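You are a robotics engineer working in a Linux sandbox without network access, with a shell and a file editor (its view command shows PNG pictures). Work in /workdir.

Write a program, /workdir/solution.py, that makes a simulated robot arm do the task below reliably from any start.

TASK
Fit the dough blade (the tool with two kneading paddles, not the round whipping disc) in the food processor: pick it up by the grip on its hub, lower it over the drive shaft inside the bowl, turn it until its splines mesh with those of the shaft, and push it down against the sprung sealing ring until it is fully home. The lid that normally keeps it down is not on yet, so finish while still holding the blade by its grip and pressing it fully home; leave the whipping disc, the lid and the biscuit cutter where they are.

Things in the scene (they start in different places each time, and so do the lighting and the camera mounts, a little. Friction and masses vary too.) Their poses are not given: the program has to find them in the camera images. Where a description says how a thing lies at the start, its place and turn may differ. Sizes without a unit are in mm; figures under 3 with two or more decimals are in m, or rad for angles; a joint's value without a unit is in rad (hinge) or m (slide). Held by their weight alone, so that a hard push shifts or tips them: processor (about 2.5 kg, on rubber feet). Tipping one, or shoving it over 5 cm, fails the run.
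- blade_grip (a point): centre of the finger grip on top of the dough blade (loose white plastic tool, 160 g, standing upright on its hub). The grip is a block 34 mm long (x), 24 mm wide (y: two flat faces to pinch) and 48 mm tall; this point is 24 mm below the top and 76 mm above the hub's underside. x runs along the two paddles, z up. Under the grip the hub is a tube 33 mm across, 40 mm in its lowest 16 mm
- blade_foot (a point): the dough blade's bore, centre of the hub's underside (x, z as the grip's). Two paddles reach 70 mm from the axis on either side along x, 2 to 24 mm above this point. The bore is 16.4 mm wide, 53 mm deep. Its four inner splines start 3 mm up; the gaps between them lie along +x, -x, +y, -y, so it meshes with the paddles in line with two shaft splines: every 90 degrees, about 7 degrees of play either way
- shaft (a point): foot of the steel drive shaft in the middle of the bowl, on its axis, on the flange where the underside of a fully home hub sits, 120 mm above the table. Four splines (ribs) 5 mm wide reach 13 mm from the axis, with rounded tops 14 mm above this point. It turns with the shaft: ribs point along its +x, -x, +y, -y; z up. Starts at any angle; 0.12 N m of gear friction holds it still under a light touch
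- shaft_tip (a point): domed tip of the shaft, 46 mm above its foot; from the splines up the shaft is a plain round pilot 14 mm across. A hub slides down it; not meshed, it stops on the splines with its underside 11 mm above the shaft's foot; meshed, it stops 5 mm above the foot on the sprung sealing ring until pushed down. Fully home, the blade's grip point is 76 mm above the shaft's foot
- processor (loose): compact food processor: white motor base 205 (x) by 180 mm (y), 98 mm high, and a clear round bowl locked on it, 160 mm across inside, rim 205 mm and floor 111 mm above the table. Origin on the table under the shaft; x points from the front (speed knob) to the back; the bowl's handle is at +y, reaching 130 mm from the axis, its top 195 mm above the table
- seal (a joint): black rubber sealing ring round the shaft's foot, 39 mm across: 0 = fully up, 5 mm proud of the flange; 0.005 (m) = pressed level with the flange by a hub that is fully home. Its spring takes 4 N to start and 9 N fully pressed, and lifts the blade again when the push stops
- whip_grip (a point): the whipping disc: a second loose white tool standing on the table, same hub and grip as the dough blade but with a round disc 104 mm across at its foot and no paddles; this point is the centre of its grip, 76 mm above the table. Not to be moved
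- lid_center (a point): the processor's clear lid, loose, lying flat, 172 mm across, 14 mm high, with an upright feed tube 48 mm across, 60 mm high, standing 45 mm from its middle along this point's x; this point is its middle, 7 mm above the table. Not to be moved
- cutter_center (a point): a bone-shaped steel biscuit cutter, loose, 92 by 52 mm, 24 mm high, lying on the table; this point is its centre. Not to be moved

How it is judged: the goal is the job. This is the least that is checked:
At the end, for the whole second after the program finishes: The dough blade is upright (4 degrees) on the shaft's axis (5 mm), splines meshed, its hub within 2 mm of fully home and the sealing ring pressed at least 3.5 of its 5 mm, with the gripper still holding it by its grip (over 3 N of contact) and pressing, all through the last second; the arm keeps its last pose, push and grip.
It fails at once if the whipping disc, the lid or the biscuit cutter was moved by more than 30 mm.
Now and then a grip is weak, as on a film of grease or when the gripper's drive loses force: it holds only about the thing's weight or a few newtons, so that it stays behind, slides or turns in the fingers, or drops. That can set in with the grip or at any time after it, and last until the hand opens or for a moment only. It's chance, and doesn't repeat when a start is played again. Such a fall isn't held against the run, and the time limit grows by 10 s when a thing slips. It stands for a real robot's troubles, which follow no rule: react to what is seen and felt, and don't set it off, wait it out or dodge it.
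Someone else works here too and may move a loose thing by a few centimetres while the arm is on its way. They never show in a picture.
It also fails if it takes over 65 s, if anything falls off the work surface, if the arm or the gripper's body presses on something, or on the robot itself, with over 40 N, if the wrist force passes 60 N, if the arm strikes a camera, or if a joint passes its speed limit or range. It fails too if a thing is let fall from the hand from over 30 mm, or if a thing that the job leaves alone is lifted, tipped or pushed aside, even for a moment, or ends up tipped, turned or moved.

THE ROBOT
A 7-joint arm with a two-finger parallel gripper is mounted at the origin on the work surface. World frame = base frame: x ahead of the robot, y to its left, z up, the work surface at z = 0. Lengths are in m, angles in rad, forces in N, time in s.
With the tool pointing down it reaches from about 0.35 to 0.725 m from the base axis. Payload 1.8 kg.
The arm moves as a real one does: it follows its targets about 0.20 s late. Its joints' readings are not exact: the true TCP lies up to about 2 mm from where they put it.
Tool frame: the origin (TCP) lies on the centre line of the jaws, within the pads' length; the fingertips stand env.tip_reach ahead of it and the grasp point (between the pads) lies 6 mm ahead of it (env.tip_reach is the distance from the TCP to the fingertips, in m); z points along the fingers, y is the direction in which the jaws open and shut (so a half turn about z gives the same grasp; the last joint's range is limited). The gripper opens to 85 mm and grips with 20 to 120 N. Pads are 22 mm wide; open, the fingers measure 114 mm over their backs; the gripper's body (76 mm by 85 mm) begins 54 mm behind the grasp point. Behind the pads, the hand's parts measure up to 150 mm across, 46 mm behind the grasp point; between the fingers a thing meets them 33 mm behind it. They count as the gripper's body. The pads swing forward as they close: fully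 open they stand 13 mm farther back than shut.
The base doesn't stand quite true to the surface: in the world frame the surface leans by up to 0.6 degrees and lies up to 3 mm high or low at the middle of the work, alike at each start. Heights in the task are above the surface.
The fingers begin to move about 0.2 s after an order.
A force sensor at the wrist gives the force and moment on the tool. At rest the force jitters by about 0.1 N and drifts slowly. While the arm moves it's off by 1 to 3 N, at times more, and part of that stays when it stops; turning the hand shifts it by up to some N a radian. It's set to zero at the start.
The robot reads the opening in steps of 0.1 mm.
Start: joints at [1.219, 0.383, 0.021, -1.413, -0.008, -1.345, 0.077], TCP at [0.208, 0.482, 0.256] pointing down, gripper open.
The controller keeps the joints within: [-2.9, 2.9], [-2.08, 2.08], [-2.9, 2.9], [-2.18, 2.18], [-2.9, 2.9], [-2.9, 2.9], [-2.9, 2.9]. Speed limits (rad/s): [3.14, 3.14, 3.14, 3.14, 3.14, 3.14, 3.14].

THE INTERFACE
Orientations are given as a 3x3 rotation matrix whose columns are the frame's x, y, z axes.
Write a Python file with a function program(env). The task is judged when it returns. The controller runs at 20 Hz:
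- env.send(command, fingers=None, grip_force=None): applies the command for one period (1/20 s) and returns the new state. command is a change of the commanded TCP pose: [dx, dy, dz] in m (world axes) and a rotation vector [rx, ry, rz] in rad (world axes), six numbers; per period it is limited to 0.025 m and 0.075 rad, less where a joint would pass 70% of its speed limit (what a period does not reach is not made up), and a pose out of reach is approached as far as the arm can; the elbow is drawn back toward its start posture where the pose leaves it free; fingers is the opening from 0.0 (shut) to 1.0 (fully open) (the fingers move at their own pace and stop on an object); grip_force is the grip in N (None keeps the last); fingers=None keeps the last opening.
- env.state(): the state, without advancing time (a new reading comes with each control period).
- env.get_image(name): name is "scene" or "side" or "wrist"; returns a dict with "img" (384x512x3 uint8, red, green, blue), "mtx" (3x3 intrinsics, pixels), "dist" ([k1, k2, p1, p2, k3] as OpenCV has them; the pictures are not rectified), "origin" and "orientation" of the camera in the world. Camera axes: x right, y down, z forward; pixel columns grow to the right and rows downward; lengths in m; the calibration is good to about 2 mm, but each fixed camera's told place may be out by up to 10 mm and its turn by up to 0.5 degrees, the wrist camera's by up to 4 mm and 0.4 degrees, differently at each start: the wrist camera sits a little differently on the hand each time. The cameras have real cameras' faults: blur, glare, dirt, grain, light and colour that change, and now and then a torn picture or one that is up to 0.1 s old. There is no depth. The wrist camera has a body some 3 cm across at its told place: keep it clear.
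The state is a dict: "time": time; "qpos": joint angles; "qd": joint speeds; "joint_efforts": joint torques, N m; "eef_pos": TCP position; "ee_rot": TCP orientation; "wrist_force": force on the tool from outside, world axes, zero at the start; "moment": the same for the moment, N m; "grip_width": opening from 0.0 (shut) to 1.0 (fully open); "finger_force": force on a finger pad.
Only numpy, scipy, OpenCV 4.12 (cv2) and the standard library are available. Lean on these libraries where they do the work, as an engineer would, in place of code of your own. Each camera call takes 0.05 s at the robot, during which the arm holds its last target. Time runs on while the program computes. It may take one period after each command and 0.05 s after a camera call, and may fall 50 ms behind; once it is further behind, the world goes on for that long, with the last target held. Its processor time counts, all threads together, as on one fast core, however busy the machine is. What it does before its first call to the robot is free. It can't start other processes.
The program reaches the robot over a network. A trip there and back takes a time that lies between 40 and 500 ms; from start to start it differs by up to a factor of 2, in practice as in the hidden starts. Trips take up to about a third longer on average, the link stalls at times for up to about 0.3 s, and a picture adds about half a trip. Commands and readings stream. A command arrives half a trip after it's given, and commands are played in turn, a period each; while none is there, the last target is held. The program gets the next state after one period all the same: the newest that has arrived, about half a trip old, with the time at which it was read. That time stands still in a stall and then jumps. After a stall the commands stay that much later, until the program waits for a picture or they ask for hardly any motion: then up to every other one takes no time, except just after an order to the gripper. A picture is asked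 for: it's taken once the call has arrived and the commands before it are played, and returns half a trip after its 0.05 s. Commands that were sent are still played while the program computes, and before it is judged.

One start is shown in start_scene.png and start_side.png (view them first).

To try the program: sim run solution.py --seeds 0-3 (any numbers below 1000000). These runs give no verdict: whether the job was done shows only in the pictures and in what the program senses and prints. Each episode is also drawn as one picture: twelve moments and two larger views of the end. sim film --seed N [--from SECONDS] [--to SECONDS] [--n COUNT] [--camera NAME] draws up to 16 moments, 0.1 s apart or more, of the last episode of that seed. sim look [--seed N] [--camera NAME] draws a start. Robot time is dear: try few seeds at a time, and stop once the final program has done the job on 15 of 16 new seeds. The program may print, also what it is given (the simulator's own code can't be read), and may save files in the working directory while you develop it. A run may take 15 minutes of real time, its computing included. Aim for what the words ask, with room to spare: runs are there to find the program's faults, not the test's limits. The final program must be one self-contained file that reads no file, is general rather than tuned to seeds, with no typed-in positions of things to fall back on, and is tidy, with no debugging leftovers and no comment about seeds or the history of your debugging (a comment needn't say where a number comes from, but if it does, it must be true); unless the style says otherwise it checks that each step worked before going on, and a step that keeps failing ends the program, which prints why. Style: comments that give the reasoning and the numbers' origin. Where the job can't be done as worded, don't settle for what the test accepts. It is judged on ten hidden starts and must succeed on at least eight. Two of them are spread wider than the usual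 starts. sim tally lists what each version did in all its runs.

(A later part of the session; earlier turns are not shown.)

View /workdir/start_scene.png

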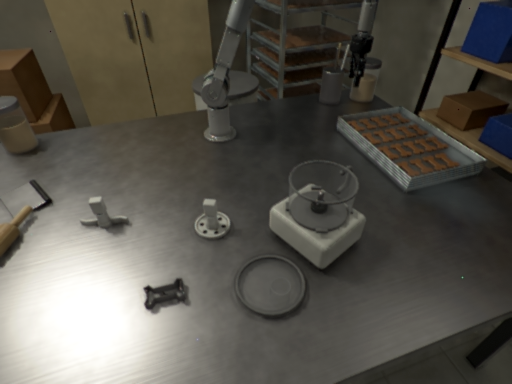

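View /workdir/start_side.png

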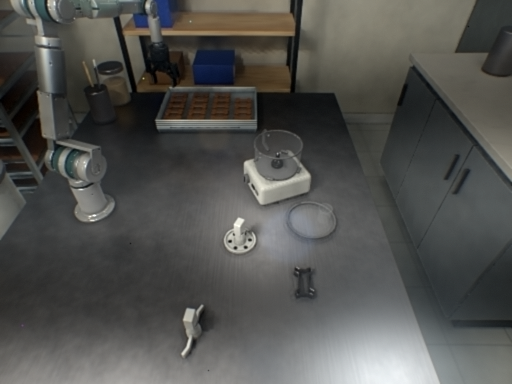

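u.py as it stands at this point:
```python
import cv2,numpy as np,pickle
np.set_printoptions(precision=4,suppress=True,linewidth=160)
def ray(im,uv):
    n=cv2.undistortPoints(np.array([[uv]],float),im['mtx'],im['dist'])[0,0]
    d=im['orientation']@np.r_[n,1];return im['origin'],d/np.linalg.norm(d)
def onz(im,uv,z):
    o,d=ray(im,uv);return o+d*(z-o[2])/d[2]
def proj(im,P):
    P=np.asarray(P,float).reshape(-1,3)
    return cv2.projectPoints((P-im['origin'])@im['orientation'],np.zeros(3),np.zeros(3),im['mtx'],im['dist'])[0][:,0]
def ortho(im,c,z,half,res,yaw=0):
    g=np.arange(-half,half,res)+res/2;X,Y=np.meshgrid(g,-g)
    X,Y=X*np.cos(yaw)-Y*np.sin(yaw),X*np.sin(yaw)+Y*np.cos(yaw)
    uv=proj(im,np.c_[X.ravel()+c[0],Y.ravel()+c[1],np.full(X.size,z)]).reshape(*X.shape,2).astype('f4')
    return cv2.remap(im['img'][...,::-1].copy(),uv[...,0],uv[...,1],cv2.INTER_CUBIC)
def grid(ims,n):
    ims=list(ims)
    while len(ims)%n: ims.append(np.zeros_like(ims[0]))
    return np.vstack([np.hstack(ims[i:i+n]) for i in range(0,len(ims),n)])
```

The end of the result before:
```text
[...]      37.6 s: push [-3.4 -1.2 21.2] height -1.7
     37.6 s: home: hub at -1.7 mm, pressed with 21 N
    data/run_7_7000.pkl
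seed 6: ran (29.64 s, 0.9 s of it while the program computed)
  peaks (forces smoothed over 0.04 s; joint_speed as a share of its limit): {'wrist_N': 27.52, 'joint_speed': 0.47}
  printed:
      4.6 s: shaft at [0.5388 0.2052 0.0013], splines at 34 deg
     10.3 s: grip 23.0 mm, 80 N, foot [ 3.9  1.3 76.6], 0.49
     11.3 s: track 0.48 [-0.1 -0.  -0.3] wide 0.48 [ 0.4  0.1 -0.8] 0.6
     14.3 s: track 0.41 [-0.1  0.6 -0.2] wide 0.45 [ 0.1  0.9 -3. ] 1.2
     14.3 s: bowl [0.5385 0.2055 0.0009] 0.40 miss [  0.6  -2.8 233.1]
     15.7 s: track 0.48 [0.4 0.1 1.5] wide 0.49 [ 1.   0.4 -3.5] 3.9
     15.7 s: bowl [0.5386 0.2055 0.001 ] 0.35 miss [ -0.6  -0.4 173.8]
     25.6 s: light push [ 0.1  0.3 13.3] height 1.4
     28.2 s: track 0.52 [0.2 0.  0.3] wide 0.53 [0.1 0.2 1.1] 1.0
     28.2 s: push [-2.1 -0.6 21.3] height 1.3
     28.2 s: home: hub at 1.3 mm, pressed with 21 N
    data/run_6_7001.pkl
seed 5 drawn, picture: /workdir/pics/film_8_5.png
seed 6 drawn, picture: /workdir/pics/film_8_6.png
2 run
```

View /workdir/pics/film_8_5.png

```bash
cd /workdir; cat > pl.py <<'E'
from u import *
import sys
sh,log=pickle.load(open(sys.argv[1],'rb'))
cv2.imwrite('m.png',grid([cv2.putText(x[1]['img'][...,::-1].copy(),'%d: %.1f'%(i,x[2]['time']),(5,20),0,.6,(0,0,255),2) for i,x in enumerate(sh)],4))
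if len(sys.argv)>2:
  a,b,n=float(sys.argv[2]),float(sys.argv[3]),int(sys.argv[4])
  C=np.cumsum([l[0][:3] for l in log],0)+[.208,.482,.256]
  for (c,k,s),p in list(zip(log,C))[::n]:
    if a<s['time']<b:print('%.2f'%s['time'],(p*1e3).round(1),(s['eef_pos']*1e3).round(1),'%.1f'%np.degrees(np.arctan2(s['ee_rot'][1,0],s['ee_rot'][0,0])),s['wrist_force'].round(1),'mz %.3f ff %.1f w %.1f'%(s['moment'][2],s['finger_force'],s['grip_width']*85),k or '')
E
python3 pl.py data/run_7_7000.pkl 9 14 2;python3 pl.py data/run_7_7000.pkl 25 40 5
```

View /workdir/m.png

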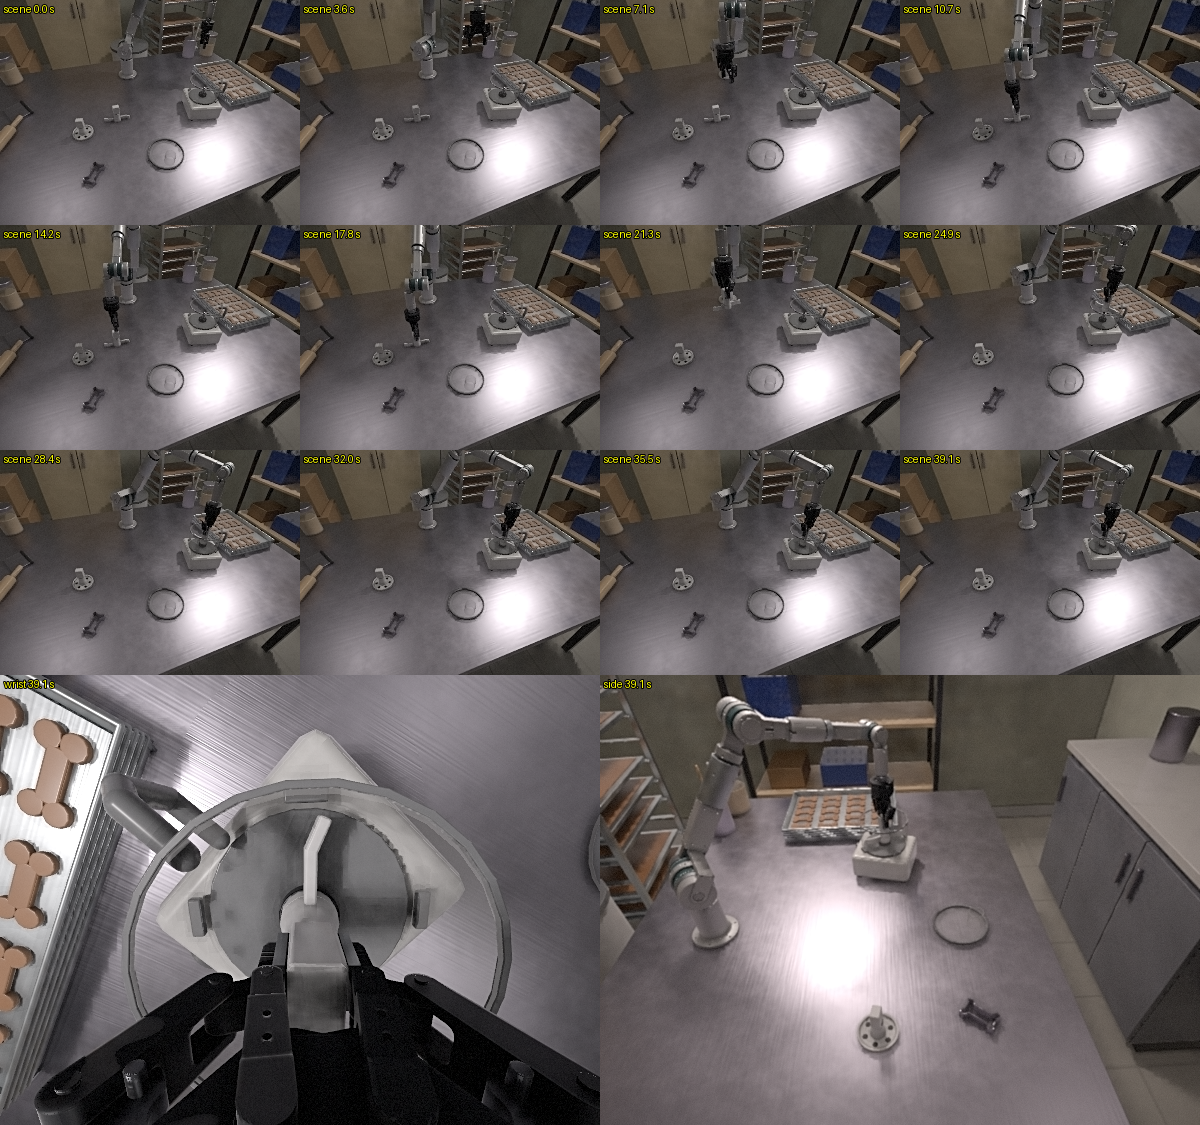

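```text
9.12 [ 464.5 -184.3  144.1] [ 464.2 -184.2  144. ] -92.6 [ 0.6 -1.4  0.5] mz -0.085 ff 0.0 w 63.7 
9.22 [ 464.5 -184.3  144.1] [ 464.2 -184.1  144.2] -92.6 [ 0.6 -1.5  0.3] mz -0.087 ff 0.0 w 63.7 
9.31 [ 464.  -183.4  138.8] [ 464.2 -184.1  144.3] -92.6 [ 0.5 -1.3  0.5] mz -0.090 ff 0.0 w 63.7 
9.42 [ 463.  -181.2  126.1] [ 464.2 -184.1  144.3] -92.5 [ 0.8 -1.3  0.6] mz -0.088 ff 0.0 w 63.7 
9.52 [ 462.8 -180.8  123.3] [ 464.2 -184.1  142.5] -92.4 [ 0.7 -1.9  0.6] mz -0.087 ff 0.0 w 63.7 
9.62 [ 462.8 -180.8  125.3] [ 463.9 -182.7  137.4] -91.8 [ 0.7 -1.6  1.2] mz -0.094 ff 0.0 w 63.7 
9.72 [ 462.8 -180.8  123.9] [ 463.2 -181.3  130.9] -91.2 [ 1.  -1.1 -0.1] mz -0.088 ff 0.0 w 63.7 
9.81 [ 462.8 -180.8  119.9] [ 462.9 -180.9  128. ] -90.9 [ 0.5 -1.3  0.4] mz -0.087 ff 0.0 w 63.7 
9.91 [ 462.8 -180.8  115.9] [ 462.8 -180.9  126.6] -90.7 [ 0.7 -1.2  0.5] mz -0.088 ff 0.0 w 63.7 
10.02 [ 462.8 -180.8  113.9] [ 462.7 -180.8  123.7] -90.6 [ 0.7 -1.4  0.6] mz -0.091 ff 0.0 w 63.7 
10.12 [ 462.8 -180.8  110.7] [ 462.6 -180.7  120.1] -90.6 [ 0.9 -1.3  0.3] mz -0.089 ff 0.0 w 63.7 
10.22 [ 462.8 -180.8  107.2] [ 462.5 -180.7  117. ] -90.6 [ 0.8 -1.5  0.4] mz -0.089 ff 0.0 w 63.7 
10.31 [ 462.8 -180.8  104.2] [ 462.5 -180.7  114.2] -90.6 [ 0.6 -1.3  0.4] mz -0.104 ff 0.0 w 63.7 
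10.41 [ 462.8 -180.8  100.8] [ 462.5 -180.7  111. ] -90.6 [ 0.6 -1.3  0.5] mz -0.082 ff 0.0 w 63.7 
10.51 [ 462.8 -180.8   97.8] [ 462.5 -180.6  107.8] -90.6 [ 0.5 -1.3  0.3] mz -0.086 ff 0.0 w 63.7 
10.61 [ 462.8 -180.8   94.7] [ 462.5 -180.7  104.7] -90.6 [ 0.6 -1.3  0.1] mz -0.086 ff 0.0 w 63.7 
10.72 [ 462.8 -180.8   91.6] [ 462.5 -180.6  101.3] -90.6 [ 0.8 -1.4  0.3] mz -0.093 ff 0.0 w 63.7 
10.81 [ 462.8 -180.8   88.2] [ 462.5 -180.6   98.5] -90.6 [ 0.9 -1.2  0.3] mz -0.087 ff 0.0 w 63.7 
10.91 [ 462.8 -180.8   85.3] [ 462.5 -180.6   95.3] -90.6 [ 0.3 -1.5  0.4] mz -0.090 ff 0.0 w 63.7 
11.02 [ 462.8 -180.8   81.9] [ 462.5 -180.6   91.8] -90.6 [ 0.4 -1.5  0.5] mz -0.087 ff 0.0 w 63.7 
11.11 [ 462.8 -180.8   79. ] [ 462.5 -180.6   89. ] -90.6 [ 0.8 -1.2  0.4] mz -0.091 ff 0.0 w 63.7 
11.20 [ 462.8 -180.8   75.6] [ 462.5 -180.7   86.1] -90.6 [ 0.8 -1.4  0.3] mz -0.099 ff 0.0 w 63.7 
11.32 [ 462.8 -180.8   73.3] [ 462.5 -180.6   82.4] -90.6 [ 0.8 -1.2  0.2] mz -0.090 ff 0.0 w 63.7 
11.41 [ 462.8 -180.8   73.3] [ 462.5 -180.7   79.5] -90.6 [ 0.7 -1.3  0.5] mz -0.083 ff 0.0 w 63.7 
11.51 [ 462.8 -180.8   73.3] [ 462.5 -180.6   76.6] -90.6 [ 0.6 -1.3  0.1] mz -0.084 ff 0.0 w 63.7 
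11.62 [ 462.8 -180.8   73.3] [ 462.5 -180.6   74.7] -90.6 [ 0.9 -1.2  0.5] mz -0.086 ff 0.0 w 63.7 
11.72 [ 462.8 -180.8   73.3] [ 462.5 -180.6   74. ] -90.6 [ 0.5 -1.5  0.5] mz -0.084 ff 0.0 w 63.7 
11.82 [ 462.8 -180.8   73.3] [ 462.5 -180.6   73.7] -90.6 [ 0.5 -1.6  0.3] mz -0.080 ff 0.0 w 63.7 
11.92 [ 462.8 -180.8   73.3] [ 462.4 -180.6   73.3] -90.6 [ 0.5 -1.7  0.3] mz -0.086 ff 0.0 w 53.1 
12.01 [ 462.8 -180.8   73.3] [ 462.4 -180.6   73. ] -90.6 [ 0.6 -1.3  0.2] mz -0.081 ff 0.0 w 39.5 
12.10 [ 462.8 -180.8   73.3] [ 462.6 -180.5   73.5] -90.5 [ 0.9 -0.9  6. ] mz -0.088 ff 78.9 w 28.2 
12.22 [ 462.8 -180.8   73.3] [ 462.7 -180.5   73.5] -90.3 [ 0.4 -1.5  8.2] mz -0.089 ff 78.6 w 28.1 
12.54 [ 462.8 -180.8   73.3] [ 462.8 -180.5   73.5] -90.3 [ 0.3 -1.4  7.2] mz -0.078 ff 78.5 w 28.1 
12.64 [ 462.8 -180.8   73.3] [ 462.7 -180.5   73.5] -90.3 [ 0.3 -1.4  7.7] mz -0.085 ff 78.6 w 28.1 
12.75 [ 462.8 -180.8   73.3] [ 462.7 -180.5   73.5] -90.3 [ 0.3 -1.4  7.7] mz -0.086 ff 78.6 w 28.1 
12.85 [ 462.8 -180.8   73.3] [ 462.6 -179.2   72.1] -90.6 [ 0.8 -0.5 -0. ] mz -0.089 ff 0.0 w 40.0 
12.95 [ 462.8 -180.8   73.3] [ 462.1 -179.6   71.8] -90.6 [ 0.8 -1.1  0.1] mz -0.084 ff 0.0 w 54.8 
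13.04 [ 462.8 -180.8   73.8] [ 462.3 -180.1   72.1] -90.6 [ 0.5 -1.3  0.3] mz -0.085 ff 0.0 w 63.7 
13.14 [ 462.8 -180.8   84.5] [ 462.4 -180.3   72.6] -90.6 [ 0.8 -1.5  0.2] mz -0.082 ff 0.0 w 63.7 
13.24 [ 462.8 -180.8  107.9] [ 462.5 -180.5   73.2] -90.6 [ 0.6 -1.4 -0.1] mz -0.080 ff 0.0 w 63.7 
13.34 [ 462.8 -180.8  131.5] [ 461.  -180.    76.3] -90.6 [ 1.  -1.3 -0.5] mz -0.092 ff 0.0 w 63.7 
13.43 [ 462.8 -180.8  142.6] [ 458.4 -179.3   86.5] -90.7 [ 0.6 -1.3 -0.3] mz -0.090 ff 0.0 w 63.7 
13.54 [ 462.8 -180.8  143.3] [ 459.7 -180.3  106.9] -90.7 [ 0.3 -1.6  0.8] mz -0.087 ff 0.0 w 63.7 
13.65 [ 462.8 -180.8  143.3] [ 461.1 -180.9  125.9] -90.7 [ 0.5 -1.5  1. ] mz -0.091 ff 0.0 w 63.7 
13.75 [ 462.8 -180.8  143.3] [ 461.2 -180.7  135.7] -90.7 [ 1.  -1.7  0.8] mz -0.095 ff 0.0 w 63.7 
13.84 [ 462.8 -180.8  143.3] [ 461.5 -180.5  139.7] -90.7 [ 0.8 -1.5  0.5] mz -0.080 ff 0.0 w 63.7 
13.93 [ 462.8 -180.8  143.3] [ 461.7 -180.5  141.6] -90.7 [ 0.9 -1.5  0.4] mz -0.095 ff 0.0 w 63.7 
25.49 [539.  306.7 253. ] [536.4 309.9 252.8] 28.1 [ 0.5  0.3 -1.2] mz -0.006 ff 79.3 w 23.0 
25.73 [539.5 306.7 253. ] [536.7 308.4 251.9] 28.0 [ 0.3  0.4 -1.6] mz -0.006 ff 79.4 w 23.0 
25.98 [539.5 306.7 245.1] [540.1 304.9 252.8] 27.6 [ 0.8  0.  -1.3] mz -0.014 ff 79.3 w 23.0 
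26.23 [539.5 306.7 243.2] [540.7 307.8 250. ] 27.8 [ 0.6  0.3 -1.3] mz -0.011 ff 79.3 w 23.0 
26.49 [539.5 306.7 237.9] [539.6 307.1 244.6] 27.7 [ 0.6  0.5 -1.7] mz -0.020 ff 79.3 w 23.0 
26.73 [539.5 306.7 233. ] [539.3 306.9 239.5] 27.7 [ 0.3  0.3 -1.5] mz -0.012 ff 79.3 w 23.0 
26.99 [539.5 306.7 228.4] [539.2 306.9 234.4] 27.7 [ 0.5  0.3 -1.6] mz -0.011 ff 79.3 w 23.0 
27.24 [539.5 306.7 224.4] [539.2 306.8 229.8] 27.7 [ 0.3  0.2 -1.6] mz -0.006 ff 79.3 w 23.0 
27.49 [539.5 306.7 215.7] [539.3 306.8 225.8] 27.7 [ 0.4  0.4 -1.3] mz -0.009 ff 79.3 w 23.0 
27.74 [539.5 306.7 211.4] [539.2 306.8 217.6] 27.7 [ 0.3  0.1 -1.4] mz -0.010 ff 79.3 w 23.0 
27.99 [539.5 306.7 207.9] [539.2 306.8 212.4] 27.7 [ 0.4  0.2 -1.6] mz -0.019 ff 79.3 w 23.0 
28.23 [539.5 306.7 204.9] [539.2 306.9 209.2] 27.7 [ 0.4  0.2 -1.7] mz -0.008 ff 79.3 w 23.0 
28.48 [539.5 306.7 201.7] [539.2 306.8 206.1] 27.7 [ 0.1  0.3 -1.5] mz -0.013 ff 79.3 w 23.0 
28.73 [539.5 306.7 198.6] [539.2 306.8 203.6] 27.8 [-0.4  0.5  2.1] mz -0.011 ff 79.6 w 23.0 
28.98 [539.5 306.7 196.6] [539.1 306.9 201.2] 27.8 [-0.1  0.3  4.3] mz -0.006 ff 80.1 w 23.0 
29.23 [539.5 306.7 194.4] [539.2 306.9 199.1] 27.7 [-0.6  0.5  6.6] mz -0.014 ff 80.4 w 23.0 
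29.48 [539.5 306.7 193.4] [539.  307.2 198.4] 27.7 [-2.  -0.6 11.3] mz -0.021 ff 80.9 w 23.1 
29.74 [539.4 306.7 193.3] [538.9 307.2 198.4] 27.7 [-3.1 -0.9 14.1] mz -0.010 ff 81.3 w 23.1 
29.99 [539.3 306.7 193.6] [538.9 307.2 198.4] 27.7 [-3.  -0.8 14.9] mz -0.020 ff 81.4 w 23.1 
30.23 [539.2 306.7 194.4] [538.9 307.1 198.4] 27.7 [-2.7 -0.7 14.5] mz -0.011 ff 81.4 w 23.1 
30.48 [539.1 306.7 195.1] [538.8 307.1 198.4] 27.7 [-1.9 -0.4 13.7] mz -0.008 ff 81.4 w 23.1 
30.74 [539.  306.7 195.9] [538.8 307.1 198.4] 27.7 [-1.3 -0.  13.1] mz -0.020 ff 81.4 w 23.1 
30.98 [539.  306.7 196.5] [538.7 307.1 198.4] 27.7 [-0.4  0.4 12.4] mz -0.015 ff 81.4 w 23.1 
31.23 [539.  306.7 196.8] [538.7 307.1 198.4] 27.7 [-0.2  0.4 10.9] mz -0.009 ff 81.4 w 23.1 
31.49 [539.  306.7 196.8] [538.7 307.1 198.4] 27.7 [-0.1  0.4  9.9] mz -0.006 ff 81.3 w 23.1 
31.74 [539.  306.7 196.9] [538.7 307.1 198.4] 27.7 [-0.2  0.3 10. ] mz -0.002 ff 81.2 w 23.1 
31.99 [539.  306.7 196.9] [538.7 307.1 198.4] 27.7 [-0.3  0.3 10. ] mz -0.012 ff 81.2 w 23.1 
32.24 [539.  306.7 196.9] [538.7 307.1 198.4] 27.7 [-0.1  0.4 10.1] mz -0.013 ff 81.2 w 23.1 
32.48 [539.  306.7 196.9] [538.7 307.1 198.4] 27.7 [-0.2  0.2 10. ] mz -0.007 ff 81.2 w 23.1 
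32.74 [539.  306.7 196.9] [538.7 307.1 198.4] 27.7 [-0.1  0.4 10.1] mz 0.002 ff 81.2 w 23.1 
32.98 [539.  306.7 196.9] [538.7 307.1 198.4] 27.7 [-0.1  0.2 10.1] mz 0.000 ff 81.2 w 23.1 
33.23 [539.  306.7 196.9] [538.7 307.1 198.4] 27.7 [-0.3  0.4 10. ] mz -0.003 ff 81.2 w 23.1 
33.48 [539.  306.7 196.9] [538.7 307.1 198.4] 27.7 [-0.   0.3 10.1] mz -0.008 ff 81.2 w 23.1 
33.73 [539.  306.7 196.9] [538.7 307.1 198.4] 27.7 [-0.4  0.3 10.1] mz 0.007 ff 81.2 w 23.1 
33.94 [539.  306.7 196.9] [538.7 307.1 198.4] 27.7 [-0.1  0.3 10.1] mz 0.007 ff 81.2 w 23.1 
34.24 [539.  306.7 196.9] [538.7 307.1 198.4] 27.7 [-0.1  0.5  9.9] mz -0.004 ff 81.2 w 23.1 
34.49 [539.  306.7 196.9] [538.7 307.1 198.4] 27.7 [-0.1  0.3  9.9] mz -0.005 ff 81.2 w 23.1 
34.74 [539.  306.7 196.9] [538.7 307.1 198.4] 27.7 [-0.2  0.3  9.9] mz 0.002 ff 81.2 w 23.1 
34.98 [539.  306.7 190.9] [538.7 307.1 198.4] 27.7 [-0.2  0.2 10.1] mz -0.007 ff 81.2 w 23.1 
35.23 [539.  306.7 190.1] [538.8 307.1 198.3] 27.7 [-2.8 -0.5 16.2] mz 0.001 ff 81.4 w 23.1 
35.48 [538.9 306.7 190.1] [538.8 307.2 198.2] 27.7 [-5.3 -1.5 23.4] mz -0.020 ff 82.3 w 23.1 
35.74 [538.5 306.6 190.7] [538.8 307.2 198.2] 27.7 [-5.9 -1.6 24.5] mz -0.021 ff 82.4 w 23.1 
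35.99 [538.2 306.6 191.3] [538.8 307.2 198.2] 27.7 [-5.6 -1.4 24.6] mz -0.020 ff 82.5 w 23.1 
36.23 [537.9 306.6 192. ] [538.8 307.2 198.2] 27.7 [-5.2 -1.6 24.6] mz -0.037 ff 82.5 w 23.1 
36.48 [537.6 306.5 192.8] [538.7 307.2 198.2] 27.7 [-5.2 -1.5 24.4] mz -0.035 ff 82.5 w 23.1 
36.74 [537.3 306.5 193.4] [538.7 307.2 198.2] 27.7 [-4.9 -1.5 22.3] mz -0.019 ff 82.5 w 23.1 
36.98 [537.  306.5 194. ] [538.7 307.2 198.2] 27.7 [-3.8 -1.  21. ] mz -0.025 ff 82.4 w 23.1 
37.19 [536.8 306.5 194.4] [538.6 307.2 198.2] 27.7 [-3.  -0.8 19.6] mz -0.014 ff 82.3 w 23.1
```

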